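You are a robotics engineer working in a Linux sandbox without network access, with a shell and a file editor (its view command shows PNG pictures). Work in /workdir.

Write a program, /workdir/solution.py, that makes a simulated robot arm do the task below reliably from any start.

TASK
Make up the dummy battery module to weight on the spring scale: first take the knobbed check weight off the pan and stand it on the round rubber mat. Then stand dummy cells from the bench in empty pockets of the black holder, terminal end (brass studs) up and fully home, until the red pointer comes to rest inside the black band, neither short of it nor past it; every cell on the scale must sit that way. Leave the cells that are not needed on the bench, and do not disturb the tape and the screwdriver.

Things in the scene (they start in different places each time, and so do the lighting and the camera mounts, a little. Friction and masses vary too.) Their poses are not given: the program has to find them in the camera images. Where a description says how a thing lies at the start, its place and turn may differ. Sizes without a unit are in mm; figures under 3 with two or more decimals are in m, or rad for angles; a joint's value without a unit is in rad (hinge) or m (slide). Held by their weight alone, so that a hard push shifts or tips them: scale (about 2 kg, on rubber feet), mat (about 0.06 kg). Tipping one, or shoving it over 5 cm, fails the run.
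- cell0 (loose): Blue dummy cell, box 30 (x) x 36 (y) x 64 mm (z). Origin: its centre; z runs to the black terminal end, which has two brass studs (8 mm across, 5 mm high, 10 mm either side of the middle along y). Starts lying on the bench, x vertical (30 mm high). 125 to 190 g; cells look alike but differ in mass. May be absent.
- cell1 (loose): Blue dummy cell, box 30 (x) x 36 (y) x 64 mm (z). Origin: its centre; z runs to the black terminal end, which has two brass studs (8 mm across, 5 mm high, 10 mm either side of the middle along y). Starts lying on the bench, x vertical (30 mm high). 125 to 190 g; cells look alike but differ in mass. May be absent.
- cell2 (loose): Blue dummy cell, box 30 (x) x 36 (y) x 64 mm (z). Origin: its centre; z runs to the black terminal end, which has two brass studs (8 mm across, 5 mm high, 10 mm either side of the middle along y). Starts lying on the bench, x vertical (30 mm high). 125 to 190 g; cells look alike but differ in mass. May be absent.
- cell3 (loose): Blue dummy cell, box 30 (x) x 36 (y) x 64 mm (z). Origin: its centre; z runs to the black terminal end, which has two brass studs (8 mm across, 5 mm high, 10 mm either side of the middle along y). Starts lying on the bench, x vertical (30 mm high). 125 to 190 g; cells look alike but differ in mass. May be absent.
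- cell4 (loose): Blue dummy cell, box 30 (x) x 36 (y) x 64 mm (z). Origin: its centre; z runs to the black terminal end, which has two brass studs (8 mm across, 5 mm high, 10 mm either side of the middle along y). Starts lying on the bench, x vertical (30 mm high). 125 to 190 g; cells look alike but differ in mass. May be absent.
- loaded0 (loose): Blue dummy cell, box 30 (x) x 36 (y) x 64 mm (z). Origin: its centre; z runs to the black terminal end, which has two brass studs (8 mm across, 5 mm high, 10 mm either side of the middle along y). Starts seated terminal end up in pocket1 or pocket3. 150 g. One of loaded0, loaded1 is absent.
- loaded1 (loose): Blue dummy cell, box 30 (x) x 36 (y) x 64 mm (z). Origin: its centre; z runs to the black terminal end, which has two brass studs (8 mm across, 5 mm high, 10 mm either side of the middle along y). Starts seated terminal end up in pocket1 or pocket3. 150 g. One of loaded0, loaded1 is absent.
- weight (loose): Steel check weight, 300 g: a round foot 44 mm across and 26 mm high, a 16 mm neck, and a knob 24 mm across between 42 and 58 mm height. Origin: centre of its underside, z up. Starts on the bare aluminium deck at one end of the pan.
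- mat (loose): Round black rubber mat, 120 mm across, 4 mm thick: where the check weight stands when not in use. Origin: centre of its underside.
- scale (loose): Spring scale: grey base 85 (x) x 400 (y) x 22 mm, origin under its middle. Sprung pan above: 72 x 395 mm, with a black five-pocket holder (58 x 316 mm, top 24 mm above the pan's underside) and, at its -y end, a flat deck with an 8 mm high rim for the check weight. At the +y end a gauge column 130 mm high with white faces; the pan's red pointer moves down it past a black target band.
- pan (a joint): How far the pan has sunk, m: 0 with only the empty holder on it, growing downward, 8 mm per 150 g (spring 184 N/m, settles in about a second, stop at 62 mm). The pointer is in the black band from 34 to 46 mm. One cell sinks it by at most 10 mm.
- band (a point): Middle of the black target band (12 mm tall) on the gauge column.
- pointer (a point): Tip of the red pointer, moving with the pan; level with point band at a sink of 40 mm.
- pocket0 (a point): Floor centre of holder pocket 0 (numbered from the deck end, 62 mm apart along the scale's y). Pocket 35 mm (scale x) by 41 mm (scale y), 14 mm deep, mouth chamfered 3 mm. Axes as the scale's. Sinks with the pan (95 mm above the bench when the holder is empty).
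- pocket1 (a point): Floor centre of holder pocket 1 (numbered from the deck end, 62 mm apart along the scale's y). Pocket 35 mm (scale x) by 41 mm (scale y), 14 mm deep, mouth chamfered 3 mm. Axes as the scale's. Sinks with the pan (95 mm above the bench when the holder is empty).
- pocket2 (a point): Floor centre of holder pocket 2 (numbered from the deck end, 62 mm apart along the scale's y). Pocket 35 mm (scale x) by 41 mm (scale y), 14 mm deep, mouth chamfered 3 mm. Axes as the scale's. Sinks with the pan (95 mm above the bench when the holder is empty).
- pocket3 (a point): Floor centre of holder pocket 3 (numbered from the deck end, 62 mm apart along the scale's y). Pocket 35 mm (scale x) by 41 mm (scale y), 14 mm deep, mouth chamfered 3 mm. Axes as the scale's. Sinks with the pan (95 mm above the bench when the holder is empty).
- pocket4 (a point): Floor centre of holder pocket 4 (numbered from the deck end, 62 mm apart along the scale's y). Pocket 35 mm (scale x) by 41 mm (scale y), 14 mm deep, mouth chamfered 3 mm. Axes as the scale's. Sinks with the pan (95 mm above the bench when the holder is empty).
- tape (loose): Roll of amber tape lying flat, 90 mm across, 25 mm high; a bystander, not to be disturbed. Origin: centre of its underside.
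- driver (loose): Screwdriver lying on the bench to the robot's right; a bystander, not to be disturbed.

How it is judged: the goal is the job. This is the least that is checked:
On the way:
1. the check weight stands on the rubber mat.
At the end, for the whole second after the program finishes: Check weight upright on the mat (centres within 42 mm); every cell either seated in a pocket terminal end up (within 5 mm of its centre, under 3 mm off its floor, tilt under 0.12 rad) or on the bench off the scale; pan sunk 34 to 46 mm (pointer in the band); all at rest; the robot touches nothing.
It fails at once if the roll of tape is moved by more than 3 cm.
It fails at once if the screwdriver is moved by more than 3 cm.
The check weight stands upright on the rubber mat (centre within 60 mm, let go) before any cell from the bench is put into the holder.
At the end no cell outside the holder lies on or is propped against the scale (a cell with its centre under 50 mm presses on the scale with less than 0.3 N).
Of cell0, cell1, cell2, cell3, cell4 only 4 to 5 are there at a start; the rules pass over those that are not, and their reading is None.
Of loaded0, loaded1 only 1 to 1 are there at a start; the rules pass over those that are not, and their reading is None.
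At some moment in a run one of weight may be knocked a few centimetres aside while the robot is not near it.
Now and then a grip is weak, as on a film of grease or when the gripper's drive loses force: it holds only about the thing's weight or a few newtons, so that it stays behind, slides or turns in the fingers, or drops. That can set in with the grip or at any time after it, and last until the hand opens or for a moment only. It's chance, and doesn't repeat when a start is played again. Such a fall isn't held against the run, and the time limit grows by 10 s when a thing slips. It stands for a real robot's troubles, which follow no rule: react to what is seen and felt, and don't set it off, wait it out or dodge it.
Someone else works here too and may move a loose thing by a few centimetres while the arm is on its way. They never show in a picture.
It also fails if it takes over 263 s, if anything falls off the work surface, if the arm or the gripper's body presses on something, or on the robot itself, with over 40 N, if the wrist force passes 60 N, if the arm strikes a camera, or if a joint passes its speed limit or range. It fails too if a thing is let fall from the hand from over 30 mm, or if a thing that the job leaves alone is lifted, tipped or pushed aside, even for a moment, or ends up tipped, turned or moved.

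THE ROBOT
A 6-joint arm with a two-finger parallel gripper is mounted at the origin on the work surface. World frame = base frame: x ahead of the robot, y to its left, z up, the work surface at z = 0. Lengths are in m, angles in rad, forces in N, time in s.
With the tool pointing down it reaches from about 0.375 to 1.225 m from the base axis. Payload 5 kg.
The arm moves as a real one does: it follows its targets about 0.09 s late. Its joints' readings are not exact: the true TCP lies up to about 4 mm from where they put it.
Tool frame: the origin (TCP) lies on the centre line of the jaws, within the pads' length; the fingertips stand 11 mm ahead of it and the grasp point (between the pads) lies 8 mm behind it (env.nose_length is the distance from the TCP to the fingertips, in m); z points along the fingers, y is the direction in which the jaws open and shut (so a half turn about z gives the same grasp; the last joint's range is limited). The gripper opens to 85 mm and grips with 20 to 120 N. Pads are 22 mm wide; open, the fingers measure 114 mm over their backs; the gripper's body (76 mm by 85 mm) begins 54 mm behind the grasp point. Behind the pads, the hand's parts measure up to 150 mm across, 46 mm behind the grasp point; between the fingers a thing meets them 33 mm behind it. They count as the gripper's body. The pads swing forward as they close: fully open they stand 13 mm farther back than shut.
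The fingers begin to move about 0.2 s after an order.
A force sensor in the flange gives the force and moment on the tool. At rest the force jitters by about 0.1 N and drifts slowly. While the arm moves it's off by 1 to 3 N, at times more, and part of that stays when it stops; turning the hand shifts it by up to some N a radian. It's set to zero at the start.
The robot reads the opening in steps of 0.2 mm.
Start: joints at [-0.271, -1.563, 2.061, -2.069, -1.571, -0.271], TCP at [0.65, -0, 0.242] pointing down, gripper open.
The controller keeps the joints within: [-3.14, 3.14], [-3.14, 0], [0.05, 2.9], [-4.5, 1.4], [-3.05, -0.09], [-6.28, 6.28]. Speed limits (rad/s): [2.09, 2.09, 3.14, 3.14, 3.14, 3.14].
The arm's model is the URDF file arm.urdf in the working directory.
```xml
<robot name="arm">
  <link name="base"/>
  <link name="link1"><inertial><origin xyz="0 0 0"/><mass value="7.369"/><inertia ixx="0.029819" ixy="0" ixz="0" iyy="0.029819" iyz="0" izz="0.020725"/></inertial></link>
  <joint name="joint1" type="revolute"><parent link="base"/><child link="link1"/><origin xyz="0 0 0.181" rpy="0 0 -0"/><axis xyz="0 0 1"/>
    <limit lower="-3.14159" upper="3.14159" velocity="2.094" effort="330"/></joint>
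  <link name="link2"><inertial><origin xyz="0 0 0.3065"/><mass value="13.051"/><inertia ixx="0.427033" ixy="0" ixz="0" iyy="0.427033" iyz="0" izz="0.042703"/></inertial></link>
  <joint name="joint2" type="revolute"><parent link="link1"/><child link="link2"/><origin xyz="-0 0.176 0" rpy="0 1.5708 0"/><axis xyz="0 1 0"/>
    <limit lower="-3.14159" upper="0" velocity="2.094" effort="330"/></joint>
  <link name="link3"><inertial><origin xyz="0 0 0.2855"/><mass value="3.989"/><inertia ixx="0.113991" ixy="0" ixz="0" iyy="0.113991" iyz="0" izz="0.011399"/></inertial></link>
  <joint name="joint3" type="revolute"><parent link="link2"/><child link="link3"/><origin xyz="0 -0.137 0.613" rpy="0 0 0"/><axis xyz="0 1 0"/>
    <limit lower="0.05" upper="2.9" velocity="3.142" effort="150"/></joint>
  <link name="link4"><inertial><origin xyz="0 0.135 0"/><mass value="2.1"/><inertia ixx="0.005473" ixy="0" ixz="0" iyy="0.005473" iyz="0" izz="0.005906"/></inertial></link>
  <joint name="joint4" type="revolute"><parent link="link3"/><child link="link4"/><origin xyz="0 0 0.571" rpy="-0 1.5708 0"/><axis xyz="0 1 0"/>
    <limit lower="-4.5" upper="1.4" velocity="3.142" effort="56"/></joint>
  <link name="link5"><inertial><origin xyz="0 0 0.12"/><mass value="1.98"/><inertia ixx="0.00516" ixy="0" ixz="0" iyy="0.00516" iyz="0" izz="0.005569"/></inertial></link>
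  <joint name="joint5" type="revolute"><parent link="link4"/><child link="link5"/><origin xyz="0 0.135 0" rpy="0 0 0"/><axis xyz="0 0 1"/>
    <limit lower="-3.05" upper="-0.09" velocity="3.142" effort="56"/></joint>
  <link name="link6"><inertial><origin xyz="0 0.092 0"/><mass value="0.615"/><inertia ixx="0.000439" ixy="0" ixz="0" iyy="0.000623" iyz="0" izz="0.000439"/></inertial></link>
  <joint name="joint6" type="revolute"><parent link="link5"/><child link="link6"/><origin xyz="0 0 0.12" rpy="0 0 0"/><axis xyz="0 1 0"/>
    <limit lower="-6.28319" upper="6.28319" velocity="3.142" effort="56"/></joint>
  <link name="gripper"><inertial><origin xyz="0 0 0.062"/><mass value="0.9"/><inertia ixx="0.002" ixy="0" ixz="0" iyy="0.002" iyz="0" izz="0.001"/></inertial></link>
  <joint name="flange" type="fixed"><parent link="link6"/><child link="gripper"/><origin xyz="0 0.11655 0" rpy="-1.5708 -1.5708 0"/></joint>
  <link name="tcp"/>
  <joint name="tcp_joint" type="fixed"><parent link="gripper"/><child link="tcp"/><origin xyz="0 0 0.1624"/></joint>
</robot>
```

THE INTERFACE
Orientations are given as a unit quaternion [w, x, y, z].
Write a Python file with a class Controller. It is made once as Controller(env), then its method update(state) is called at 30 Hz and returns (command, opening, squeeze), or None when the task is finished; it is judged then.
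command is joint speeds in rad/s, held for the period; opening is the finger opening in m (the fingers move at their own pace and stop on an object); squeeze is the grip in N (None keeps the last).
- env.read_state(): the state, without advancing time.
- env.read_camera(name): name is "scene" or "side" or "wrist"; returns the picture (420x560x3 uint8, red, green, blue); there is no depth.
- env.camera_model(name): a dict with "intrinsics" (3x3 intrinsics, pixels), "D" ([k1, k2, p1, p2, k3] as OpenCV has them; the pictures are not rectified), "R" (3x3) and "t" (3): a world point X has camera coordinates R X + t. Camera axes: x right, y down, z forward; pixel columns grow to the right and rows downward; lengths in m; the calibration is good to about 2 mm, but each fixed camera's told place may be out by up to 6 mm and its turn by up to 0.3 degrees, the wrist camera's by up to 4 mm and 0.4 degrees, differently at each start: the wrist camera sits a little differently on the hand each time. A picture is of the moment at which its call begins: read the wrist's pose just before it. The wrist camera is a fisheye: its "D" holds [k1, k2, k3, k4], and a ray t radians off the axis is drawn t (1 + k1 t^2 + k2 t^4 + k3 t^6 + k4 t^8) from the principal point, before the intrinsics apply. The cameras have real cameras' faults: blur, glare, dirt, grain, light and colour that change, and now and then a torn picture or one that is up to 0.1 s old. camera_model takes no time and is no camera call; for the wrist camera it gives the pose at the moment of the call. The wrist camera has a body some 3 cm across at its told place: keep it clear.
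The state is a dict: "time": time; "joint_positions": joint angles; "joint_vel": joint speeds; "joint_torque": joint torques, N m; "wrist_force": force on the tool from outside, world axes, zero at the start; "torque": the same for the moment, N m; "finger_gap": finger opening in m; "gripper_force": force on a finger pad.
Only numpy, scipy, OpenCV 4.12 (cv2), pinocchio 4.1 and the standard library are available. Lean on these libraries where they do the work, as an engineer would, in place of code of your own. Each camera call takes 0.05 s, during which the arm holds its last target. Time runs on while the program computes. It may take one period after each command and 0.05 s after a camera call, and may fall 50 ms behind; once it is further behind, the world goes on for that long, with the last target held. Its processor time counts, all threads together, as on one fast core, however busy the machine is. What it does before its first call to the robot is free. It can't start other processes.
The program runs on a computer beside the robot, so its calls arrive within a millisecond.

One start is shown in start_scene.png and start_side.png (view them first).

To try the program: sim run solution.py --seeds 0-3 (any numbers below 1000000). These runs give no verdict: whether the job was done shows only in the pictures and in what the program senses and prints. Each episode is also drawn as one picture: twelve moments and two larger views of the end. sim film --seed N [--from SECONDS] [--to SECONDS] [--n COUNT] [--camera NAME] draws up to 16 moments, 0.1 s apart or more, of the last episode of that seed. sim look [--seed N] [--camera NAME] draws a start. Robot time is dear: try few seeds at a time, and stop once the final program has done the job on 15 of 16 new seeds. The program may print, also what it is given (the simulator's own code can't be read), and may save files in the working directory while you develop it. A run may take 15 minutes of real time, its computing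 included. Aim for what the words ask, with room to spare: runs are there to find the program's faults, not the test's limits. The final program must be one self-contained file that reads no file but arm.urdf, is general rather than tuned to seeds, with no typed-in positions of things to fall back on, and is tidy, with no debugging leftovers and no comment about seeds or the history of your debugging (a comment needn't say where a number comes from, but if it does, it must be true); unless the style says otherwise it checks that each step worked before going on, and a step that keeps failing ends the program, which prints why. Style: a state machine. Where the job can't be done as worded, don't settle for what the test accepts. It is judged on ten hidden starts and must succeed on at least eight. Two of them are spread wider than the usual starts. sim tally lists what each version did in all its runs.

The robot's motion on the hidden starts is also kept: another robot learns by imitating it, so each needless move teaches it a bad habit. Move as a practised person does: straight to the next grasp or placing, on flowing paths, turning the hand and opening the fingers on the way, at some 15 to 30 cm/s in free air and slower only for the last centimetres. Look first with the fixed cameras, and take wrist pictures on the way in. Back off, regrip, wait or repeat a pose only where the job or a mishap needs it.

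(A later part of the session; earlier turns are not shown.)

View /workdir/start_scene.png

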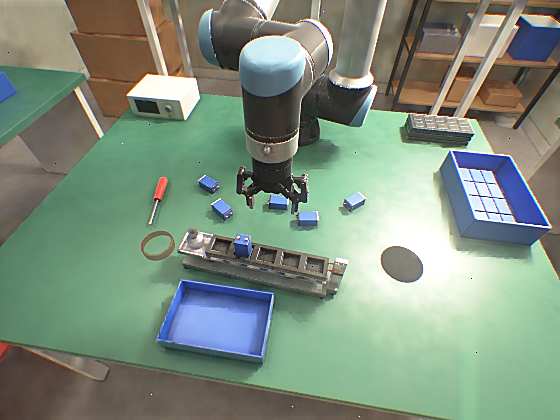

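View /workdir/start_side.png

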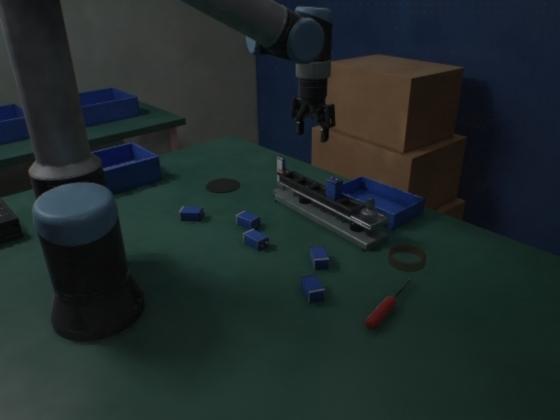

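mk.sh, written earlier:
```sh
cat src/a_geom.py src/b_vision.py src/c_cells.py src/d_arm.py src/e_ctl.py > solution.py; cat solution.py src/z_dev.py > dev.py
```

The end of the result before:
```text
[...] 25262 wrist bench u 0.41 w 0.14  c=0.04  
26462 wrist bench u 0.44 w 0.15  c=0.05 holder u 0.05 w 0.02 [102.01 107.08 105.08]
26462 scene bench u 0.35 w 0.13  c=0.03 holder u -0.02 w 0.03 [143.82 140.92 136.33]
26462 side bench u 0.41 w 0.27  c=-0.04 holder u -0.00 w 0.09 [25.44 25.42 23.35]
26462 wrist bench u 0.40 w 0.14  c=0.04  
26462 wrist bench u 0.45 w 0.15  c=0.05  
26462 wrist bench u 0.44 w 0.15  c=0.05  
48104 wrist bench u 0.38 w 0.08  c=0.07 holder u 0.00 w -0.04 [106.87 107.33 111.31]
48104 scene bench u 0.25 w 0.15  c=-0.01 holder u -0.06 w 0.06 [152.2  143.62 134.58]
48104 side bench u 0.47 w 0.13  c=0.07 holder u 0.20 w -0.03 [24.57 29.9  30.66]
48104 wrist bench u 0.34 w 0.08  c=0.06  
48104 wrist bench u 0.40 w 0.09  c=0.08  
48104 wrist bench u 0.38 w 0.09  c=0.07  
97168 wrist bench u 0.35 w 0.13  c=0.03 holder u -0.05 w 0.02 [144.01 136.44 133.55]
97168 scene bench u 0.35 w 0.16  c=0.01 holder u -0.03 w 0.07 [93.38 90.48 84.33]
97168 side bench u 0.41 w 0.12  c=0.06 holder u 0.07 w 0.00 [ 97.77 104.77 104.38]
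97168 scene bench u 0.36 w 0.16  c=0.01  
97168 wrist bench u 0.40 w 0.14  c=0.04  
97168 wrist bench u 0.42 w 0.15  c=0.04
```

```bash
cd /workdir && ls && wc -l src/* && cat src/a_geom.py src/b_vision.py
```

```bash
cd /workdir && cat src/c_cells.py src/d_arm.py
```

```bash
cd /workdir && head -c 29000 src/e_ctl.py
```

```bash
cd /workdir && tail -c +29001 src/e_ctl.py; cat src/z_dev.py src/y_feel.py mk.sh ed.py rv.py ends.py
```

```text
arm.urdf
ba.py
cal.py
data
dev.py
e.png
ed.py
ends.py
feel.py
geo.py
m.png
mk.sh
pics
probe0.py
probe1.py
rv.py
scene.png
side.png
solution.py
src
start_scene.png
start_side.png
t2.py
t3.py
t4.py
t5.py
t6.py
t7.py
t8.py
t9.py
tv.py
v.py
wrist.png
z.png
z2.png
  320 src/a_geom.py
  360 src/b_vision.py
   75 src/c_cells.py
  276 src/d_arm.py
  773 src/e_ctl.py
   14 src/y_feel.py
   47 src/z_dev.py
 1865 total
"""Makes up the dummy battery module to weight on the spring scale.

The check weight goes to the mat, then cells are stood in the holder until the pointer is in
the band.  Things are found with the fixed cameras and fixed more exactly by fitting their
edges in wrist pictures.  A lying cell is gripped with the hand leaning over its terminal end,
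so that one turn of the hand stands it up over its pocket.

Sections: geometry, shapes, vision, arm, planning, and the state machine (class Controller).
"""
import itertools
from collections import Counter, deque
from dataclasses import dataclass, replace
from functools import lru_cache
from typing import NamedTuple

import cv2
import numpy as np
import pinocchio as pin
from scipy import ndimage

cv2.setNumThreads(1)

MM = 1e-3
DEG = np.pi / 180
DT = 1 / 30
EX, EY, EZ = np.eye(3)


# ------------------------------------------------------------------------------- geometry

def turn(axis, angle):
    return pin.exp3(np.asarray(axis, float) * angle)


def frame(position=(0, 0, 0), rotation=np.eye(3)):
    T = np.eye(4)
    T[:3, :3], T[:3, 3] = rotation, position
    return T


def apply(T, points):
    return points @ T[:3, :3].T + T[:3, 3]


def shifted(T, offset):
    return frame(T[:3, 3] + offset, T[:3, :3])


def unit(v):
    return v / (np.linalg.norm(v, axis=-1, keepdims=True) + 1e-12)


def distance(A, B):
    return np.linalg.norm(A[:3, 3] - B[:3, 3])


def angle_between(A, B):
    return np.linalg.norm(pin.log3(A[:3, :3].T @ B[:3, :3]))


def grid(*axes):
    return np.stack(np.meshgrid(*axes, indexing="ij"), -1).reshape(-1, len(axes))


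def span(reach, step):
    n = round(reach / step)
    return np.arange(-n, n + 1) * step


class Box(NamedTuple):
    pose: np.ndarray
    half: np.ndarray


def box(T, x, y, z):
    """The box between the given limits (mm) in frame T."""
    limits = np.sort(np.array([x, y, z], float)) * MM
    return Box(T @ frame(limits.mean(1)), np.diff(limits)[:, 0] / 2)


def in_boxes(boxes, points):
    """Points (N, 3) in the frame of each box (B, N, 3), and the half sizes (B, 1, 3)."""
    T = np.array([b.pose for b in boxes])
    return (points - T[:, None, :3, 3]) @ T[:, :3, :3], np.array([b.half for b in boxes])[:, None]


def gap_to(boxes, points):
    """Signed distance from each point to the nearest box."""
    local, half = in_boxes(boxes, points)
    d = np.abs(local) - half
    outside = np.maximum(d, 0)
    deepest = np.maximum(np.maximum(d[..., 0], d[..., 1]), d[..., 2])
    return (np.sqrt(np.einsum("bni,bni->bn", outside, outside)) + np.minimum(deepest, 0)).min(0)


def hidden(boxes, points, eye):
    """Whether a box stands between each point and the eye."""
    local, half = in_boxes(boxes, np.vstack([points, eye]))
    start, ray = local[:, :-1], local[:, -1:] - local[:, :-1] + 1e-12
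    half = half - 0.5 * MM
    a, b = (-half - start) / ray, (half - start) / ray
    enter, leave = np.minimum(a, b).max(-1), np.maximum(a, b).min(-1)
    return ((enter < leave) & (leave > 0) & (enter < 1)).any(0)


def outline(b, step=np.inf):
    """Points on the surface of a box; without a step, its corners."""
    ticks = [np.linspace(-h, h, int(2 * h / step) + 2) for h in b.half]
    points = grid(*ticks)
    return apply(b.pose, points[np.isclose(np.abs(points), b.half).any(1)])


# --------------------------------------------------------------------------------- shapes
# Edge models are arrays (N, 2, 3) of short segments; their outlines are written in mm.

def polyline(corners, piece):
    segments = []
    for a, b in itertools.pairwise(np.array(corners, float)):
        cuts = np.linspace(a, b, max(1, round(np.linalg.norm(b - a) / piece)) + 1)
        segments.append(np.stack([cuts[:-1], cuts[1:]], 1))
    return np.concatenate(segments) * MM


def rectangle(x, y0, y1, z, piece):
    return polyline([(-x, y0, z), (x, y0, z), (x, y1, z), (-x, y1, z), (-x, y0, z)], piece)


def uprights(x, y0, y1, z0, z1, piece):
    return np.concatenate([polyline([(a, b, z0), (a, b, z1)], piece)
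                           for a in (-x, x) for b in (y0, y1)])


def circle(radius, z, pieces):
    a = np.linspace(0, 2 * np.pi, pieces + 1)
    return polyline(np.c_[radius * np.cos(a), radius * np.sin(a), np.full_like(a, z)], np.inf)


CELL_HALF = np.array([15, 18, 32]) * MM
WHITE_BAND, BLACK_BAND = (-32, -28), (26, 31)    # they stand a little proud of the blue case
CELL_BANDS = np.concatenate(
    [rectangle(15.3, -18.3, 18.3, z, 9) for z in WHITE_BAND + BLACK_BAND]
    + [uprights(15.3, -18.3, 18.3, *band, 9) for band in (WHITE_BAND, BLACK_BAND)])
CASE_ROUNDING = 1.5 * MM
CASE_EDGES = np.concatenate([uprights(13.5, -16.5, 16.5, -27, 25, 13), rectangle(13.5, -16.5, 16.5, 30.5, 9)])
CELL_STUDS = np.array([[0, -10, 35.5], [0, 10, 35.5]]) * MM
FLAT, ON_SIDE, UPRIGHT = turn(EY, -np.pi / 2), turn(EX, np.pi / 2), np.eye(3)
CELL_RESTS = (FLAT, ON_SIDE, UPRIGHT)


def stud_boxes(T, radius=4):
    return [box(T, (-radius, radius), (y - radius, y + radius), (32, 37)) for y in (-10, 10)]


def cell_edges(eye):
    """A cell's edges for an eye given in its frame; where the rounded ones show depends on it."""
    middle = CASE_EDGES.mean(1)
    faces = np.sign(middle) * np.isclose(np.abs(middle), CELL_HALF - CASE_ROUNDING)
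    facing = faces * (eye - middle)
    both = (facing >= 0).all(1)
    across = np.abs(facing).sum(1, keepdims=True) - np.abs(facing)
    outward = unit(faces * np.where(both[:, None], 1, across))
    shown = (facing > 0).any(1) & ~(both & (faces[:, 2] > 0))
    case = (CASE_EDGES + CASE_ROUNDING * outward[:, None])[shown]
    side = 4 * MM * unit(np.cross(eye, EZ))
    studs = [[stud + s * side - 2.5 * MM * EZ, stud + s * side + 1.5 * MM * EZ]
             for stud in CELL_STUDS for s in (-1, 1)]
    middle = CELL_BANDS.mean(1)
    faces = np.sign(middle) * (np.abs(middle) > CELL_HALF - 1.1 * MM)
    return np.concatenate([CELL_BANDS[(faces * (eye - middle) > 0).any(1)], case, studs])


def cell_skin(counts=(3, 4, 6)):
    """Patches of a cell's surface: centres, and normals as long as the patch's area."""
    centres, normals = [], []
    for axis, sign in itertools.product(range(3), (-1, 1)):
        ticks = [((np.arange(n) + 0.5) * 2 / n - 1) * h for n, h in zip(counts, CELL_HALF)]
        ticks[axis] = [sign * CELL_HALF[axis]]
        face = grid(*ticks)
        area = 4 * np.prod(np.delete(CELL_HALF, axis)) / len(face)
        centres.append(face)
        normals.append(np.tile(sign * area * np.eye(3)[axis], (len(face), 1)))
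    return np.concatenate(centres), np.concatenate(normals)


CELL_SKIN, CELL_NORMALS = cell_skin()


def cell_box(T):
    return box(T, (-15, 15), (-18, 18), (-32, 32))


WEIGHT_PARTS = ((22, 0, 26), (8, 26, 42), (12, 42, 58))    # radius, bottom, top


def weight_boxes(T):
    return [box(T, (-r, r), (-r, r), (z0, z1)) for r, z0, z1 in WEIGHT_PARTS]


def weight_edges(eye):
    """The weight's edges that show from an eye given in the weight's frame."""
    segments = []
    for r, z0, z1 in WEIGHT_PARTS:
        side = np.arctan2(eye[1], eye[0]) + np.array([-1, 1]) * np.arccos(
            min(1, r * MM / (np.hypot(*eye[:2]) + 1e-9)))
        segments += [polyline([(x, y, z0), (x, y, z1)], 8)
                     for x, y in zip(r * np.cos(side), r * np.sin(side))]
        if r > 8:
            segments += [circle(r, z, 20 if r > 12 else 14) for z in (z0, z1)]
    segments = np.concatenate(segments)
    middle = segments.mean(1)
    ray = middle[:, None] + unit(eye - middle)[:, None] * np.arange(1, 60, 1.5)[:, None] * MM
    radius, height = np.hypot(ray[..., 0], ray[..., 1]) / MM, ray[..., 2] / MM
    blocked = [(radius < 0.96 * r) & (height > z0) & (height < z1) for r, z0, z1 in WEIGHT_PARTS]
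    return segments[~np.any(blocked, (0, 2))]


MAT_RADIUS, MAT_TOP = 60 * MM, 4 * MM
MAT_EDGES = circle(60, 3, 36)

# The scale's frame lies on the bench under pocket 2; the pan's parts are given at no sink.
POCKET_Y = (np.arange(5) - 2) * 62.0
POCKET_FLOOR, HOLDER_TOP, PAN_TOP, DECK_Y = 95.0, 109.0, 89.2, -196.0
BASE_Y, COLUMN_Y = (-234.0, 167.0), (171.5, 198.0)
FACE_X, POINTER_X, BAND_Z = 7.5, 11.0, 76.4
SINK_PER_KG = 9.81 / 184
BAND_SINK, BAND_HALF = 40 * MM, 6 * MM


class Edges(NamedTuple):
    segments: np.ndarray
    riding: np.ndarray    # which of them sink with the pan
    darker: np.ndarray    # for each, a direction in which the picture darkens, or zeros

    def where(self, keep):
        return Edges(*(part[keep] for part in self))


def plain(segments):
    return Edges(segments, np.zeros(len(segments)), np.zeros((len(segments), 3)))


def scale_edges():
    """The scale's edges for an eye on its -x side."""
    either = 0 * EX
    base = [([(-42.5, y, 22.2) for y in BASE_Y], 30, -EZ), ([(42.5, y, 22.2) for y in BASE_Y], 30, either),
            ([(-42.5, y, 0.4) for y in BASE_Y], 30, EZ),
            *[([(-42.5, y, 22.2), (42.5, y, 22.2)], 20, either) for y in BASE_Y],
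            *[([(x, y, 30), (x, y, 130)], 16, either) for x in (-6.2, 6.2) for y in COLUMN_Y],
            *[([(-FACE_X, y, BAND_Z - 5.3 * s) for y in (174, 195)], 8, s * EZ) for s in (-1, 1)]]
    pan = [([(x, -158, z), (x, 158, z)], 26, darker) for x, z, darker in (
        (-36, 85.4, -EZ), (-36, PAN_TOP, -EZ), (-29, PAN_TOP, EZ), (-29, 108.7, -EZ),
        (28.7, HOLDER_TOP, -EX), (36, PAN_TOP, either))]
    pan += [([(-36, -160, 98.4), (-36, -236.5, 98.4)], 18, -EZ), ([(36, -160, 98.4), (36, -236.5, 98.4)], 18, EX),
            ([(-36, -236.5, 98.4), (36, -236.5, 98.4)], 18, -EY)]
    for s in (-1, 1):
        pan += [([(-29, s * 158, HOLDER_TOP), (29, s * 158, HOLDER_TOP)], 15, -s * EY),
                ([(-29, s * 157.3, 91), (-29, s * 157.3, 108)], 8, -s * EY)]
        for y in POCKET_Y:
            pan += [([(s * 19, y - 23, HOLDER_TOP), (s * 19, y + 23, HOLDER_TOP)], 16, -s * EX),
                    ([(-19, y + s * 22.8, HOLDER_TOP), (19, y + s * 22.8, HOLDER_TOP)], 13, -s * EY)]
    return Edges(*map(np.array, zip(*[
        (segment, riding, darker) for riding, lines in enumerate((base, pan))
        for corners, piece, darker in lines for segment in polyline(corners, piece)])))


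SCALE_EDGES = scale_edges()


@dataclass(frozen=True)
class Scale:
    pose: np.ndarray
    sink: float

    @property
    def pan(self):
        return self.pose @ frame(-self.sink * EZ)

    def seat(self, pocket):
        """Pose of a cell that is fully home in a pocket."""
        return self.pan @ frame(np.array([0, POCKET_Y[pocket], POCKET_FLOOR + 32]) * MM)

    def holds(self, pocket, cell):
        """Whether a cell's pose is terminal end up and home in a pocket."""
        error = np.linalg.inv(self.seat(pocket)) @ cell
        return np.linalg.norm(error[:2, 3]) < 5 * MM and -6 * MM < error[2, 3] < 3 * MM and error[2, 2] > np.cos(0.1)

    def deck(self):
        return self.pan @ frame(np.array([0, DECK_Y, PAN_TOP]) * MM)

    def boxes(self):
        return [box(self.pose, (-42.5, 42.5), BASE_Y, (0, 22.2)),
                box(self.pose, (-25, 25), (BASE_Y[1], 200), (0, 22.2)),
                box(self.pose, (-6, 6), COLUMN_Y, (22, 130)),
                box(self.pan, (-36, 36), (-237, 158), (85, PAN_TOP)),
                box(self.pan, (-29, 29), (-158, 158), (PAN_TOP, HOLDER_TOP))]


def fingertip(gap):
    """How far (mm) the fingertips stand ahead of the TCP; the pads swing on 57 mm links."""
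    return 11 - 57.4 + np.sqrt(57.4 ** 2 - (gap / MM / 2 - 5.5) ** 2)


def hand_boxes(T, gap):
    tip, g = fingertip(gap), gap / MM / 2
    boxes = [box(T, (-38, 38), (-42.5, 42.5), (-162, -97)), box(T, (-19, 19), (-42.5, 42.5), (-97, -76))]
    for s in (-1, 1):
        boxes += [box(T, (-11, 11), (s * g, s * (g + 8)), (tip - 38, tip)),
                  box(T, (-8, 8), (s * (g + 8), s * (g + 14.5)), (tip - 38, tip - 10)),
                  box(T, (-17, 17), (s * g, s * (g + 32)), (tip - 60, tip - 40)),
                  box(T, (-19, 19), (s * min(g, 22), s * (55 + g / 2.2)), (-100, tip - 60))]
    return boxes


def pad_edges(gap):
    tip, g = fingertip(gap), gap / MM / 2
    return np.concatenate(
        [polyline(corners, 5) for s in (-1, 1) for corners in (
            [(10, s * (g + 7), tip), (10, s * g, tip), (-10, s * g, tip), (-10, s * g, tip - 20)],
            [(10, s * (g + 7.5), tip), (10, s * (g + 7.5), tip - 10)])])


# --------------------------------------------------------------------------------- vision

class View:
    """A picture with its camera model and the robot's parts that may hide things in it."""

    def __init__(self, name, model, picture, tool, robot):
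        self.wrist = name == "wrist"
        self.K, self.D, self.R, self.t = (
            np.array(model[key], float) for key in ("intrinsics", "D", "R", "t"))
        self.tool, self.robot = tool, robot
        image = cv2.GaussianBlur(picture.astype(np.float32), (0, 0), 0.6 if self.wrist else 0.8)
        red, green, blue = cv2.split(image)
        level = np.median(green[::8, ::8]) + 1
        self.shade = cv2.sqrt(image / (level + 0.0))
        floor = 0.15 * level
        self.blue = np.clip(((blue - green) / (blue + green + floor) - 0.005) / 0.06, 0, 1)
        self.green = np.clip((green - red) / (green + red + floor) / 0.12, 0, 1) * (1 - self.blue)
        # How each pixel votes on being a cell; the very dark and the burnt-out abstain.
        self.votes = (2 * self.blue - 1) * ((blue > 0.16 * level) & (green < 243))
        self.warm = (red - blue) / (red + blue + floor)
        self.red = (red - green) / level
        self.grain = float(np.median(np.abs(np.diff(self.shade[::4, :, 1], axis=1))))

    @property
    def eye(self):
        return -self.R.T @ self.t

    def eye_in(self, T):
        return (self.eye - T[:3, 3]) @ T[:3, :3]

    def correct(self, offset):
        """Moves the camera by an offset given in its own axes."""
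        self.t = self.t - offset

    def project(self, points):
        local = points.reshape(-1, 3) @ self.R.T + self.t
        flat = local[:, :2] / np.maximum(local[:, 2:], 1e-4)
        if self.wrist and len(flat):
            pixels = cv2.fisheye.distortPoints(flat[None], self.K, self.D)[0]
        else:
            r2 = np.minimum(flat[:, :1] ** 2 + flat[:, 1:] ** 2, 4)
            pixels = flat * (1 + r2 * (self.D[0] + r2 * self.D[1])) * np.diag(self.K)[:2] + self.K[:2, 2]
        return pixels.reshape(*points.shape[:-1], 2)

    def sample(self, image, points, outside=0.0):
        pixels = self.project(points).astype(np.float32)
        rows = pixels.reshape(-1, points.shape[-2], 2)
        values = cv2.remap(image, rows, None, cv2.INTER_LINEAR, borderValue=(outside,) * 3)
        return values.reshape(points.shape[:-1] + image.shape[2:])

    def shows(self, points, solids=()):
        pixels = self.project(points)
        inside = ((pixels > 2) & (pixels < np.array(self.blue.shape[::-1]) - 3)).all(1)
        return inside & ~hidden([*self.robot, *solids], points, self.eye)

    def normals(self, segments):
        """Image normals and image lengths of segments."""
        along = np.diff(self.project(segments), axis=1)[:, 0]
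        return unit(along)[:, ::-1] * [-1, 1], np.linalg.norm(along, axis=1)

    def strength(self, slope):
        """Maps a change of shade per pixel to an edge's credibility, 0 to 1."""
        return slope ** 2 / (slope ** 2 + (0.014 + 0.8 * self.grain) ** 2)

    def edge_support(self, segments, offsets):
        """Mean credibility of the segments as edges, for each offset added to them."""
        normal, _ = self.normals(segments)
        pixels = self.project(segments.mean(1) + offsets[:, None]).astype(np.float32)

        def slope(direction):
            step = direction.astype(np.float32)
            a, b = (cv2.remap(self.shade, p, None, cv2.INTER_LINEAR, borderMode=cv2.BORDER_REPLICATE)
                    for p in (pixels + step, pixels - step))
            return np.sqrt(np.einsum("mni,mni->mn", a - b, a - b)) / 2

        return self.strength(np.maximum(slope(normal) - slope(normal[:, ::-1] * [-1, 1]), 0)).mean(1)

    def edge_peaks(self, edges, normal, reach):
        """For each half pixel across each segment: the nearest edge's place and credibility."""
        across = span(reach, 0.5)
        ends = self.project(edges.segments)
        u = np.linspace(0.15, 0.85, 4)[:, None, None]
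        spots = ends[:, 0] * (1 - u) + ends[:, 1] * u
        pixels = (spots[:, :, None] + normal[:, None] * across[:, None]).astype(np.float32)
        profile = cv2.remap(self.shade, pixels.reshape(-1, len(across), 2), None, cv2.INTER_LINEAR,
                            borderMode=cv2.BORDER_REPLICATE).reshape(4, len(ends), -1, 3).mean(0)
        change = 2 * ndimage.gaussian_filter1d(profile, 1.0, axis=1, order=1)
        middle = edges.segments.mean(1)
        darker = ((self.project(middle + MM * edges.darker) - self.project(middle)) * normal).sum(1)
        unlike = change.sum(2) * darker[:, None] > 0
        slope = np.linalg.norm(change, axis=2) * np.where(unlike, 0.3, 1)
        before, after = np.roll(slope, 1, 1), np.roll(slope, -1, 1)
        peak = (slope > before) & (slope >= after)
        peak &= slope > 0.35 * ndimage.maximum_filter1d(slope, 11, axis=1)
        credit = self.strength(slope) * np.where(unlike, 0.4, 1)
        peak &= credit > 0.15
        peak[:, [0, -1]] = True
        credit[:, [0, -1]] = 0
        place = across + np.clip(0.25 * (after - before) / (2 * slope - before - after + 1e-9), -0.3, 0.3)
        nearest = ndimage.distance_transform_edt(
            ~peak, sampling=(1e4, 1), return_distances=False, return_indices=True)
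        return place[tuple(nearest)], credit[tuple(nearest)]


def freedom(shift=(0, 0, 0), spin=(0, 0, 0), sink=0, axes=np.eye(3)):
    """The ways a fit may move a thing, one row each: a standard deviation of shift (mm),
    spin (degrees) or pan sink (mm), along the columns of axes."""
    rows = np.zeros((7, 7))
    rows[:3, :3] = (axes * shift).T * MM
    rows[3:6, 3:6] = (axes * spin).T * DEG
    rows[6, 6] = sink * MM
    return rows[rows.any(1)]


class Fit(NamedTuple):
    pose: np.ndarray
    sink: float
    quality: float    # the share of the visible edges that were found


SCATTER = np.random.default_rng(0).standard_normal((400, 7)) * np.linspace(0, 1.5, 400)[:, None]


def fit_edges(views, model, pose, ways, sink=0.0):
    """Fits a model's edges to pictures.  model(view, pose, sink) gives the visible Edges
    in the world."""
    total, quality = np.zeros(len(ways)), 0.0
    for wide in (True, False):
        parts = []
        for view in views:
            edges = model(view, pose, sink)
            normal, length = view.normals(edges.segments)
            keep = length > 1.5
            if keep.sum() < 6:
                continue
            edges, normal = edges.where(keep), normal[keep]
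            middle = edges.segments.mean(1)
            motion = (ways[:, None, :3] + np.cross(ways[:, None, 3:6], middle - pose[:3, 3])
                      - ways[:, None, 6:] * edges.riding[:, None] * EZ)
            moved = (view.project(middle + 0.01 * motion) - view.project(middle)) / 0.01
            parts.append((view, edges, normal, (moved * normal).sum(2).T, length[keep]))
        if not parts:
            return Fit(pose, sink, 0.0)
        J = np.concatenate([p[3] for p in parts])
        trust = np.minimum(np.concatenate([p[4] for p in parts]) / 10, 1)
        reach = int(np.clip(3 * np.linalg.norm(J, axis=1).max(), 5, 30)) if wide else 5
        place, credit = (np.concatenate(table) for table in zip(
            *[view.edge_peaks(edges, normal, reach) for view, edges, normal, _, _ in parts]))
        row = np.arange(len(J)) * place.shape[1]

        def match(x, tolerance):
            predicted = x @ J.T
            index = row + np.clip(2 * (predicted + reach) + 0.5, 0, 4 * reach).astype(int)
            found = place.take(index)
            return found, trust * credit.take(index) / (1 + ((found - predicted) / tolerance) ** 2) ** 2

        def best(x, tolerance, count):
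            merit = match(x, tolerance)[1].sum(1) - 0.25 * ((x + total) ** 2).sum(1)
            return x[np.argsort(-merit)[:count]]

        x = best(SCATTER[:, :len(ways)], 3, 40) if wide else np.zeros((1, len(ways)))
        for tolerance in (4, 3, 2, 2, 1.5, 1.5) if wide else (1.5, 1.5, 1.2, 1.2):
            found, weight = match(x, tolerance)
            normal_matrix = (J.T * weight[:, None]) @ J + np.eye(len(ways))
            x = np.linalg.solve(normal_matrix, ((weight * found) @ J - total)[..., None])[..., 0]
        x = best(x, 1.5, 1)
        quality = match(x, 2)[1].sum() / trust.sum()
        total += x[0]
        change = x[0] @ ways
        pose = frame(pose[:3, 3] + change[:3], pin.exp3(change[3:6]) @ pose[:3, :3])
        sink += change[6]
    return Fit(pose, sink, quality)


def visible(view, segments, solids=()):
    return plain(segments[view.shows(segments.mean(1), solids)])


def fit_scale(views, scale, seated, ways):
    def model(view, pose, sink):
        trial, eye = Scale(pose, sink), view.eye_in(pose)
        mirror = np.array([-np.sign(eye[0]), 1, 1])
        segments, riding, darker = SCALE_EDGES
        segments = apply(pose, segments * mirror - sink * riding[:, None, None] * EZ)
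        darker = (darker * mirror) @ pose[:3, :3].T * (abs(eye[0]) > 0.1)
        solids = trial.boxes() + [cell_box(trial.seat(pocket)) for pocket in seated]
        return Edges(segments, riding, darker).where(view.shows(segments.mean(1), solids))

    fit = fit_edges(views, model, scale.pose, ways, scale.sink)
    return Scale(fit.pose, fit.sink), fit.quality


def fit_cell(views, pose, ways, solids=()):
    def model(view, T, _):
        return visible(view, apply(T, cell_edges(view.eye_in(T))), [cell_box(T), *stud_boxes(T, 3.2), *solids])

    return fit_edges(views, model, pose, ways)


def weight_model(solids):
    return lambda view, T, _: visible(
        view, apply(T, weight_edges(view.eye_in(T))), solids)


def fit_mount(view, gap):
    """The wrist camera's offset from its told place, in its own axes, from the finger pads."""
    fit = fit_edges([view], lambda _, T, __: plain(apply(T, pad_edges(gap))), view.tool, freedom((2.5, 2.5, 2.5)))
    return view.R @ (view.tool[:3, 3] - fit.pose[:3, 3]), fit.quality


MAP_STEP = 5 * MM
MAP_X, MAP_Y = np.arange(0.25, 1.0, MAP_STEP), np.arange(-0.6, 0.6, MAP_STEP)
MAP = grid(MAP_X, MAP_Y, [0.0]).reshape(len(MAP_X), len(MAP_Y), 3)


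def plan_view(view, image, height, solids=()):
    """An image resampled on a level plane over the bench; NaN where the camera can't see."""
    points = MAP + height * EZ
    coarse = points[1::3, 1::3]
    shown = view.shows(coarse.reshape(-1, 3), solids).reshape(coarse.shape[:2])
    shown = cv2.resize(shown.astype(np.uint8), MAP.shape[1::-1], interpolation=cv2.INTER_NEAREST)
    return np.where(shown, view.sample(image, points), np.nan)


def agreed(maps, witnesses=1):
    """What all the cameras that see a spot agree on, if there are enough of them."""
    seen = np.isfinite(maps).sum(0) >= witnesses
    return np.where(seen, np.fmin.reduce(maps), 0).astype(np.float32)


def find_scale(views, sink):
    """Rough pose of the scale: the long grey shape on the green bench."""
    grey = agreed([plan_view(v, 1 - v.green - 0.5 * v.blue, 0.1 - sink) for v in views])
    u = grid(span(0.25, MAP_STEP), span(0.25, MAP_STEP))
    candidates = []
    for yaw in np.arange(-90, 90, 3) * DEG:
        x, y = np.abs(u @ turn(EZ, yaw)[:2, :2]).T
        body = (x < 0.035) & (y < 0.2)
        around = (x < 0.07) & (y < 0.245) & ~body
        kernel = (body / body.sum() - around / around.sum()).reshape(101, 101)
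        score = cv2.filter2D(grey, -1, kernel, borderType=cv2.BORDER_REPLICATE)
        candidates.append((score.max(), yaw, MAP.reshape(-1, 3)[score.argmax()]))
    _, yaw, middle = max(candidates, key=lambda c: c[0])
    poses = [frame(middle, turn(EZ, yaw + flip)) @ frame((0, (35 + slide) * MM, 0))
             for flip in (0, np.pi) for slide in (-20, -7, 7, 20)]
    fits = [fit_scale(views, Scale(T, sink), (), freedom((7, 7, 2), (0, 0, 2))) for T in poses]
    return max(fits, key=lambda f: f[1])


def find_mat(views):
    """Rough pose of the mat: the dark disc on the green bench."""
    radius = np.linalg.norm(grid(span(0.09, MAP_STEP), span(0.09, MAP_STEP)), axis=1).reshape(37, 37)
    disc, ring = radius < MAT_RADIUS - 0.008, (radius > MAT_RADIUS + 0.008) & (radius < 0.09)
    scores = []
    for view in views:
        bright = plan_view(view, view.shade[..., 1] ** 2, 0)
        unseen = np.isnan(bright)
        inner, outer = (cv2.filter2D(np.nan_to_num(bright), -1, k / k.sum()) for k in (disc, ring))
        grey = np.nan_to_num(plan_view(view, 1 - view.green - view.blue, 0))
        score = cv2.filter2D(grey, -1, disc / disc.sum() - ring / ring.sum())
        score += np.clip((outer - inner) / (outer + inner + 1e-6), -0.5, 0.5) * (score > 0)
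        scores.append(np.where(ndimage.maximum_filter(unseen, 19), 0, score))
    return frame(MAP.reshape(-1, 3)[np.sum(scores, 0).argmax()])


def fit_mat(views, pose, spread, solids=()):
    return fit_edges(views, lambda view, T, _: visible(view, apply(T, MAT_EDGES), solids),
                     pose, freedom((spread, spread, 0)))


def locate_weight(views, pose, reach, solids=()):
    """Finds the weight within a distance of a pose, in about that pose's attitude."""
    model = weight_model(solids)
    step = 1.5 * MM if reach < 0.03 else 2.5 * MM
    offsets = grid(span(reach, step), span(reach, step), [0.0])
    support = np.zeros(len(offsets))
    for view in views:
        segments = model(view, pose, 0).segments
        if len(segments) > 10:
            support += view.edge_support(segments, offsets)
    ways = freedom((1.5, 1.5, 1.5), (0, 0, 0 if stands(pose) else 5))
    return fit_edges(views, model, shifted(pose, offsets[support.argmax()]), ways)


def stands(pose):
    return pose[2, 2] > 0.9


def busy_spots(views, solids):
    """Bench points, best first, over which the views agree that something unknown has edges."""
    edges = [cv2.morphologyEx(v.shade[..., 0], cv2.MORPH_GRADIENT, np.ones((3, 3))) for v in views]
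    busy = ndimage.gaussian_filter(agreed([plan_view(v, e, 0.02, solids) for v, e in zip(views, edges)], 2), 3)
    peak = busy == ndimage.maximum_filter(busy, 9)
    return MAP[peak][np.argsort(-busy[peak])]


def blue_cover(view, rotations, positions, solids=(), claimed=()):
    """For cell poses (each rotation at each position): how much more of the cell's image is
    blue than not, as a share of it; what is hidden or claimed by other cells counts for nothing."""
    centre = positions.mean(0)
    ray = unit(view.eye - centre)
    votes = view.votes.copy()
    for b in claimed:
        hull = cv2.convexHull(view.project(outline(b)).round().astype(np.int32))
        cv2.fillConvexPoly(votes, hull, -0.2)
    cover = []
    for R in rotations:
        area = CELL_NORMALS @ R.T @ ray
        points = CELL_SKIN[area > 0] @ R.T
        area = area[area > 0] * view.shows(points + centre, solids)
        cover.append(view.sample(votes, points + positions[:, None]) @ area)
    return np.array(cover) / (4 * CELL_HALF[1] * CELL_HALF[2])


def terminal_evidence(view, pose, solids=()):
    """Positive if the cell's +z end looks like the terminal end, negative if the other does."""
    solids = [cell_box(pose), *solids]
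    evidence = 0.0
    for end in (1, -1):
        band = apply(pose, rectangle(15, -18, 18, end * 29.3, 6).mean(1))
        band = band[view.shows(band, solids)]
        if len(band):
            inner, on, outer = view.sample(view.shade, band + span(0.007, 0.007)[:, None, None] * pose[:3, 2])
            evidence -= end * (on - (inner + outer) / 2).sum() / 10
        studs = apply(pose, CELL_STUDS * [1, 1, end])
        for stud in studs[view.shows(studs, solids)]:
            around = stud + grid(*[span(2 * MM, 2 * MM)] * 3)
            evidence += end * max(view.sample(view.warm, around).max() - 0.05, 0)
    return evidence


def with_terminal(views, pose, solids=()):
    """The pose, turned end for end if need be."""
    if sum(terminal_evidence(view, pose, solids) for view in views) >= 0:
        return pose
    return pose @ frame(rotation=turn(EX, np.pi))


def read_pointer(view, scale, solids):
    """The pan's sink from the red pointer's height against the black band, or None."""
    side = np.sign(view.eye_in(scale.pose)[0])
    heights = np.arange(52, 126, 0.25)

    def strip(x, y0, y1):
        points = apply(scale.pose, grid([side * x], np.linspace(y0, y1, 6), heights) * MM)
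        return points.reshape(6, -1, 3)

    face, arm = strip(FACE_X, 187, 193), strip(POINTER_X, 171, 182)
    if not view.shows(np.vstack([face[3, 60:150:10], arm[3, 60:200:10]]), solids).all():
        return None
    red = ndimage.gaussian_filter1d(view.sample(view.red, arm).mean(0), 3)
    red -= np.median(red)
    shade = view.sample(view.shade, face).mean((0, 2))
    dark = ndimage.uniform_filter1d(shade, 80) * 80 - ndimage.uniform_filter1d(shade, 48) * 96
    dark = np.where(np.abs(heights - BAND_Z) < 5, dark + 16 * ndimage.uniform_filter1d(shade, 80), -np.inf)
    if red.max() < 0.06 or dark.max() < 2:
        return None
    return BAND_SINK - (heights[red.argmax()] - heights[dark.argmax()]) * MM
```

```text

def cell_cover(views, pose, solids=(), claimed=()):
    """How well a cell pose agrees with the blue in the worst view that shows it, -1 to 1;
    None if no view does."""
    shares = []
    for view in views:
        area = np.maximum(CELL_NORMALS @ pose[:3, :3].T @ unit(view.eye - pose[:3, 3]), 0)
        points = apply(pose, CELL_SKIN)
        shown = area * view.shows(points, [*solids, *claimed])
        if shown.sum() > 0.3 * area.sum():
            shares.append(view.sample(view.votes, points) @ shown / shown.sum())
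    return min(shares, default=None)


def search_cell(views, trials, ways, solids, claimed=(), keep=3):
    """The best cell pose among trials of (rotations, positions), refined on its edges."""
    poses = []
    for rotations, positions in trials:
        cover = sum(blue_cover(view, rotations, positions, solids, claimed) for view in views)
        for k in np.argsort(-cover.max(1))[:keep]:
            poses.append(frame(positions[cover[k].argmax()], rotations[k]))
    fits = [fit_cell(views, T, ways, [*solids, *claimed]) for T in poses]
    return max(fits, key=lambda fit: fit.quality + (cell_cover(views, fit.pose, solids, claimed) or 0) / 2)


def half_height(R):
    return np.abs(R[2]) @ CELL_HALF


def resting_trials(spot, rests, reach, step):
    """Trials for a cell resting on the level of a spot, within a distance of it."""
    around = grid(span(reach, step), span(reach, step), [0.0])
    return [([turn(EZ, yaw) @ R for yaw in np.arange(0, 180, 12) * DEG], spot + around + half_height(R) * EZ)
            for R in rests]


def askew_trials(centre, reach, step):
    """Trials for a cell in any attitude."""
    rotations = [turn(EZ, yaw * DEG) @ turn(EY, pitch * DEG) @ turn(EZ, roll * DEG)
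                 for pitch in (15, 35, 55, 78) for roll in range(0, 180, 30)
                 for yaw in range(0, 360, 45 if pitch < 30 else 24)]
    return [(rotations, centre + grid(*[span(reach, step)] * 3))]


SLIDING = freedom((2.5, 2.5, 1), (0, 0, 4))
SEATING = freedom((1.5, 1.5, 2.5), (2.5, 2.5, 2))
TUMBLING = freedom((3, 3, 3), (7, 7, 7))


def blue_spots(views, height, solids, witnesses):
    """Bench points, best first, over which the views agree on a cell's worth of blue."""
    blue = agreed([plan_view(view, view.blue, height, solids) for view in views], witnesses)
    patches, _ = ndimage.label(blue > 0.4)
    trays = np.r_[patches[ndimage.distance_transform_edt(patches) * MAP_STEP > 0.055],
                  patches[:, 0], patches[:, -1], patches[-1]]
    blue = ndimage.gaussian_filter(blue * ~np.isin(patches, trays), 2.5)
    peak = (blue == ndimage.maximum_filter(blue, 7)) & (blue > 0.3)
    return MAP[peak][np.argsort(-blue[peak])]


def find_clutter(views, known):
    """Boxes around whatever else stands on the bench: tape, screwdriver, trays."""
    other = agreed([plan_view(v, 1 - v.green, 0.012, known) for v in views], 2) > 0.6
    labels, count = ndimage.label(ndimage.binary_closing(other, iterations=2))
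    boxes = []
    for label in range(1, count + 1):
        points = MAP[labels == label]
        if len(points) < 12 or gap_to(known, points).min() < 0.012:
            continue
        centre, (length, width), yaw = cv2.minAreaRect(points[:, :2].astype(np.float32))
        height = 0.028 if min(length, width) < 0.13 else 0.05
        boxes.append(Box(frame((*centre, height / 2), turn(EZ, yaw * DEG)),
                         np.array([length, width, height]) / 2))
    return boxes


# ------------------------------------------------------------------------------------ arm

TRAVEL_SPEED, TURN_SPEED = 0.2, 1.05    # mean speeds of a stroke in free air
ARM_LAG = 0.09


class Path:
    """The tool's path as a sum of minimum-jerk strokes, which blend where they overlap."""

    def __init__(self, origin, strokes=(), goal=None, clock=0.0):
        self.origin, self.strokes, self.clock = origin, list(strokes), clock
        self.goal = origin if goal is None else goal

    def copy(self):
        return Path(self.origin, self.strokes, self.goal, self.clock)

    @property
    def remaining(self):
        return max([start + duration - self.clock for start, duration, _, _ in self.strokes] + [0])

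    def add(self, goal, duration=None, overlap=0.0):
        """Adds a stroke that begins `overlap` seconds before the others end."""
        shift = goal[:3, 3] - self.goal[:3, 3]
        spin = pin.log3(goal[:3, :3] @ self.goal[:3, :3].T)
        if duration is None:
            duration = max(np.linalg.norm(shift) / TRAVEL_SPEED, np.linalg.norm(spin) / TURN_SPEED, 0.7)
        self.strokes.append((self.clock + max(self.remaining - overlap, 0), duration, shift, spin))
        self.goal = goal

    def pose(self, ahead=0.0):
        position, rotation = self.origin[:3, 3], self.origin[:3, :3]
        for start, duration, shift, spin in self.strokes:
            u = min(max((self.clock + ahead - start) / duration, 0), 1)
            u = u ** 3 * (10 - 15 * u + 6 * u * u)
            position, rotation = position + u * shift, pin.exp3(u * spin) @ rotation
        return frame(position, rotation)

    def advance(self, time):
        self.clock += time
        if not self.remaining:
            self.origin, self.strokes = self.goal, []


class Arm:
    """Kinematics, and the joint speeds that follow a Path."""

    def __init__(self, joints):
        self.model = pin.buildModelFromUrdf("arm.urdf")
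        self.data = self.model.createData()
        self.tcp = self.model.getFrameId("tcp")
        self.joints = np.array(joints)    # the commanded ones
        self.path = Path(self.tool(self.joints))
        self.pace, self.braking = 1.0, False

    def tool(self, joints):
        pin.framesForwardKinematics(self.model, self.data, joints)
        return self.data.oMf[self.tcp].homogeneous

    def solve(self, pose, joints, rounds=3):
        for _ in range(rounds):
            error = pin.log6(np.linalg.inv(self.tool(joints)) @ pose).vector
            J = pin.computeFrameJacobian(self.model, self.data, joints, self.tcp)
            step = np.linalg.solve(J.T @ J + 1e-6 * np.eye(6), J.T @ error)
            joints = joints + step / max(1, np.abs(step).max() / 0.6)
        return joints

    def reaches(self, pose, joints):
        return (distance(self.tool(joints), pose) < 2 * MM
                and (joints > self.model.lowerPositionLimit + 0.08).all()
                and (joints < self.model.upperPositionLimit - 0.08).all())

    def links(self, joints):
        """Boxes around the base, upper arm, forearm and the three wrist housings."""
        tool = self.tool(joints)
        upper, fore, wrist1, wrist2 = (self.data.oMi[k].homogeneous for k in (2, 3, 4, 5))
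        return [box(np.eye(4), (-90, 90), (-90, 90), (0, 280)),
                box(upper, (-70, 70), (-70, 80), (-80, 680)),
                box(fore, (-48, 48), (-48, 48), (-60, 571)),
                box(wrist1, (-48, 48), (-65, 90), (-48, 48)),
                box(wrist2, (-48, 48), (-48, 48), (-60, 75)),
                box(tool, (-48, 48), (-48, 48), (-340, -162))]

    def command(self):
        self.pace = np.clip(self.pace + (-DT if self.braking else DT) / 0.25, 0, 1)
        for _ in range(4):
            joints = self.solve(self.path.pose(self.pace * DT), self.joints)
            excess = np.max(np.abs(joints - self.joints) / DT / self.model.velocityLimit) / 0.7
            if excess <= 1:
                break
            self.pace /= 1.02 * excess
        self.path.advance(self.pace * DT)
        speeds = (joints - self.joints) / DT / max(excess, 1)
        self.joints = self.joints + speeds * DT
        return speeds

    def brake(self):
        """Comes to a smooth stop along the path and forgets the rest of it."""
        self.braking = True
        while self.pace and self.path.remaining:
            yield
        self.stop_at(self.path.pose())

    def stop_at(self, pose):
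        self.path, self.pace, self.braking = Path(pose), 1.0, False


# ------------------------------------------------------------------------------- planning

BENCH = box(np.eye(4), (-2000, 2000), (-2000, 2000), (-500, 0))
STANDOFF = 55 * MM      # the last, straight part of a reach
MAX_LEAN = 62 * DEG     # of the hand from the vertical


@dataclass(eq=False)
class Thing:
    is_cell: bool
    pose: np.ndarray
    fallen: bool = False    # it may lie in any attitude

    def boxes(self, pose=None):
        pose = self.pose if pose is None else pose
        if self.is_cell:
            return [cell_box(pose), *stud_boxes(pose)]
        return weight_boxes(pose)


class Grasp(NamedTuple):
    tool: np.ndarray    # the tool's pose in the thing's frame
    width: float
    cost: float
    opening: float = 0.0


def tool_over(point, side, angle, camera=1):
    """Tool pose at a point of a thing, its body leaning by an angle from the thing's z towards
    `side`; with camera = 1 the wrist camera is on the side away from the thing's z."""
    z = -np.sin(angle) * side - np.cos(angle) * EZ
    x = camera * (np.cos(angle) * side - np.sin(angle) * EZ)
    return frame(point, np.c_[x, np.cross(z, x), z])


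def cell_grasps():
    """Those across the cell's y and over its terminal end lead straight to a pocket; the others
    serve to put a cell down in a better attitude."""
    for axis, sign, camera in itertools.product((0, 1), (1, -1), (1, -1)):
        side = sign * np.eye(3)[axis]
        for angle in (0, 20, 35, 45, 52, 59, 75, 90, 110, 135, 160, 180):
            across = (CELL_HALF[axis] - 8 * MM) * min(1, np.sin(angle * DEG) / 0.57)
            along = 12 * MM * (1 if angle < 60 else -1 if angle > 120 else 0)
            cost = abs(angle - 45) / 40 + (camera < 0) * 1.5 + 5 * axis + 4 * (angle > 60)
            yield Grasp(tool_over(across * side + along * EZ, side, angle * DEG, camera),
                        2 * CELL_HALF[1 - axis], cost)


def weight_grasps(pose):
    """By the knob: from above if the weight stands, leaning over the knob if it lies."""
    if stands(pose):
        return [Grasp(tool_over(46 * MM * EZ, turn(EZ, a * DEG) @ EX, 0), 24 * MM, 0)
                for a in range(0, 360, 15)]
    up = unit(pose[2, :3] * [1, 1, 0])
    return [Grasp(tool_over(50 * MM * EZ + 2 * MM * up, up, a * DEG, camera), 24 * MM,
                  abs(a - 45) / 40 + (camera < 0))
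            for a in (35, 45, 52, 59) for camera in (1, -1)]


def lean(tool):
    return np.arccos(np.clip(-tool[2, 2], -1, 1))


def backed_off(tool, length):
    return tool @ frame(-length * EZ)


class Planner:
    """Chooses grasps and routes that keep the hand, the wrist and what is held clear."""

    def __init__(self, arm, camera_place):
        self.arm = arm
        self.camera = Box(frame(camera_place), np.full(3, 17 * MM))
        self.hand_points = lru_cache(self.hand_points)

    def hand_points(self, gap_mm):
        body = box(np.eye(4), (-38, 38), (-42.5, 42.5), (-162, -62))
        boxes = [body, self.camera, *hand_boxes(np.eye(4), gap_mm * MM)[2:]]
        return np.concatenate([outline(b, 0.024) for b in boxes])

    def load(self, gap, held=()):
        """Points, in the tool's frame, of the hand and of boxes that it holds."""
        return np.concatenate([self.hand_points(round(gap / MM)), *[outline(b, 0.016) for b in held]])

    def clearance(self, tool, joints, points, obstacles):
        if not self.arm.reaches(tool, joints):
            return -1.0
        links = self.arm.links(joints)
        wrist = np.array([b.pose[:3, 3] + end * b.half * (b.half == b.half.max()) @ b.pose[:3, :3].T
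                          for b in links[3:] for end in (-0.5, 0.5)])
        near = [b for b in obstacles if distance(b.pose, tool) < 0.22 + np.linalg.norm(b.half)]
        return min(gap_to([BENCH, *near, *links[:3]], apply(tool, points)).min(),
                   gap_to([BENCH, *obstacles, *links[:2]], wrist).min() - 0.065)

    def joints_for(self, tool):
        """The joints with which the arm would arrive at a pose from where it is."""
        path, joints = Path(self.arm.path.pose()), self.arm.joints
        path.add(tool, 1.0)
        for time in (0.3, 0.45, 0.6, 0.75, 1.0, 1.0):
            joints = self.arm.solve(path.pose(time), joints, 2)
        return joints

    def room_at(self, tools, points, obstacles):
        """The least clearance over a few poses that follow one another."""
        joints, room = self.joints_for(tools[0]), np.inf
        for tool in tools:
            joints = self.arm.solve(tool, joints)
            room = min(room, self.clearance(tool, joints, points, obstacles))
        return room

    def grasp(self, thing, obstacles, start):
        """The cheapest grasp with room for the fingers, or None."""
        options = []
        for grasp in CELL_GRASPS if thing.is_cell else weight_grasps(thing.pose):
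            tool = thing.pose @ grasp.tool
            if lean(tool) < MAX_LEAN - 5 * DEG:
                options.append(grasp._replace(cost=grasp.cost + 0.3 * angle_between(start, tool)))
        best = None
        for grasp in sorted(options, key=lambda g: g.cost):
            tool = thing.pose @ grasp.tool
            for spare, cost in ((22 * MM, 0), (12 * MM, 0.3)):
                if best and best.cost <= grasp.cost + cost:
                    break
                opening = grasp.width + spare + (not thing.is_cell) * 8 * MM
                room = self.room_at([backed_off(tool, d) for d in (STANDOFF, STANDOFF / 2, 0)],
                                    self.load(opening), obstacles)
                cost += grasp.cost + max(6 * MM - room, 0) / (3 * MM)
                if room > 2.5 * MM and (not best or cost < best.cost):
                    best = grasp._replace(cost=cost, opening=opening)
        return best

    def route(self, goal, points, obstacles, entries):
        """The present path carried on to a goal by the least detour that is clear, or None.
        entries are offsets from which the goal may be approached, best first."""
        live = self.arm.path
        inward = -unit(live.goal[:3, 3] * [1, 1, 0])
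        exits = [0 * EZ, 0.04 * EZ, 0.05 * inward, 0.09 * inward, 0.08 * EZ,
                 0.06 * (EZ + inward), 0.14 * EZ]
        detours = sorted(itertools.product(exits, entries), key=lambda d: sum(
            np.linalg.norm(offset * [1, 1, 1.5]) for offset in d))
        start = live.pose()
        ends = [(start, self.clearance(start, self.arm.joints, points, obstacles)),
                (goal, self.room_at([goal], points, obstacles))]
        for out, entry in detours:
            path = live.copy()
            if out.any():
                path.add(shifted(path.goal, out), 0.8, overlap=0.45)
            path.add(shifted(goal, entry), overlap=0.65 if out.any() else 0.5)
            if entry.any():
                path.add(goal, 0.8, overlap=0.6)
            if self.is_clear(path, points, obstacles, ends):
                return path
        return None

    def is_clear(self, path, points, obstacles, ends):
        """Near its ends a path need be no clearer than the ends themselves are."""
        joints = self.arm.joints
        for time in np.arange(0.2, path.remaining, 0.09):
            tool = path.pose(time)
            joints = self.arm.solve(tool, joints, 2)
            needed = min(12 * MM, *[room - 2 * MM + 0.25 * max(distance(tool, end) - 0.04, 0)
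                                    for end, room in ends if room > -1], 1)
            if self.clearance(tool, joints, points, obstacles) < needed:
                return False
        return True


CELL_GRASPS = list(cell_grasps())
```

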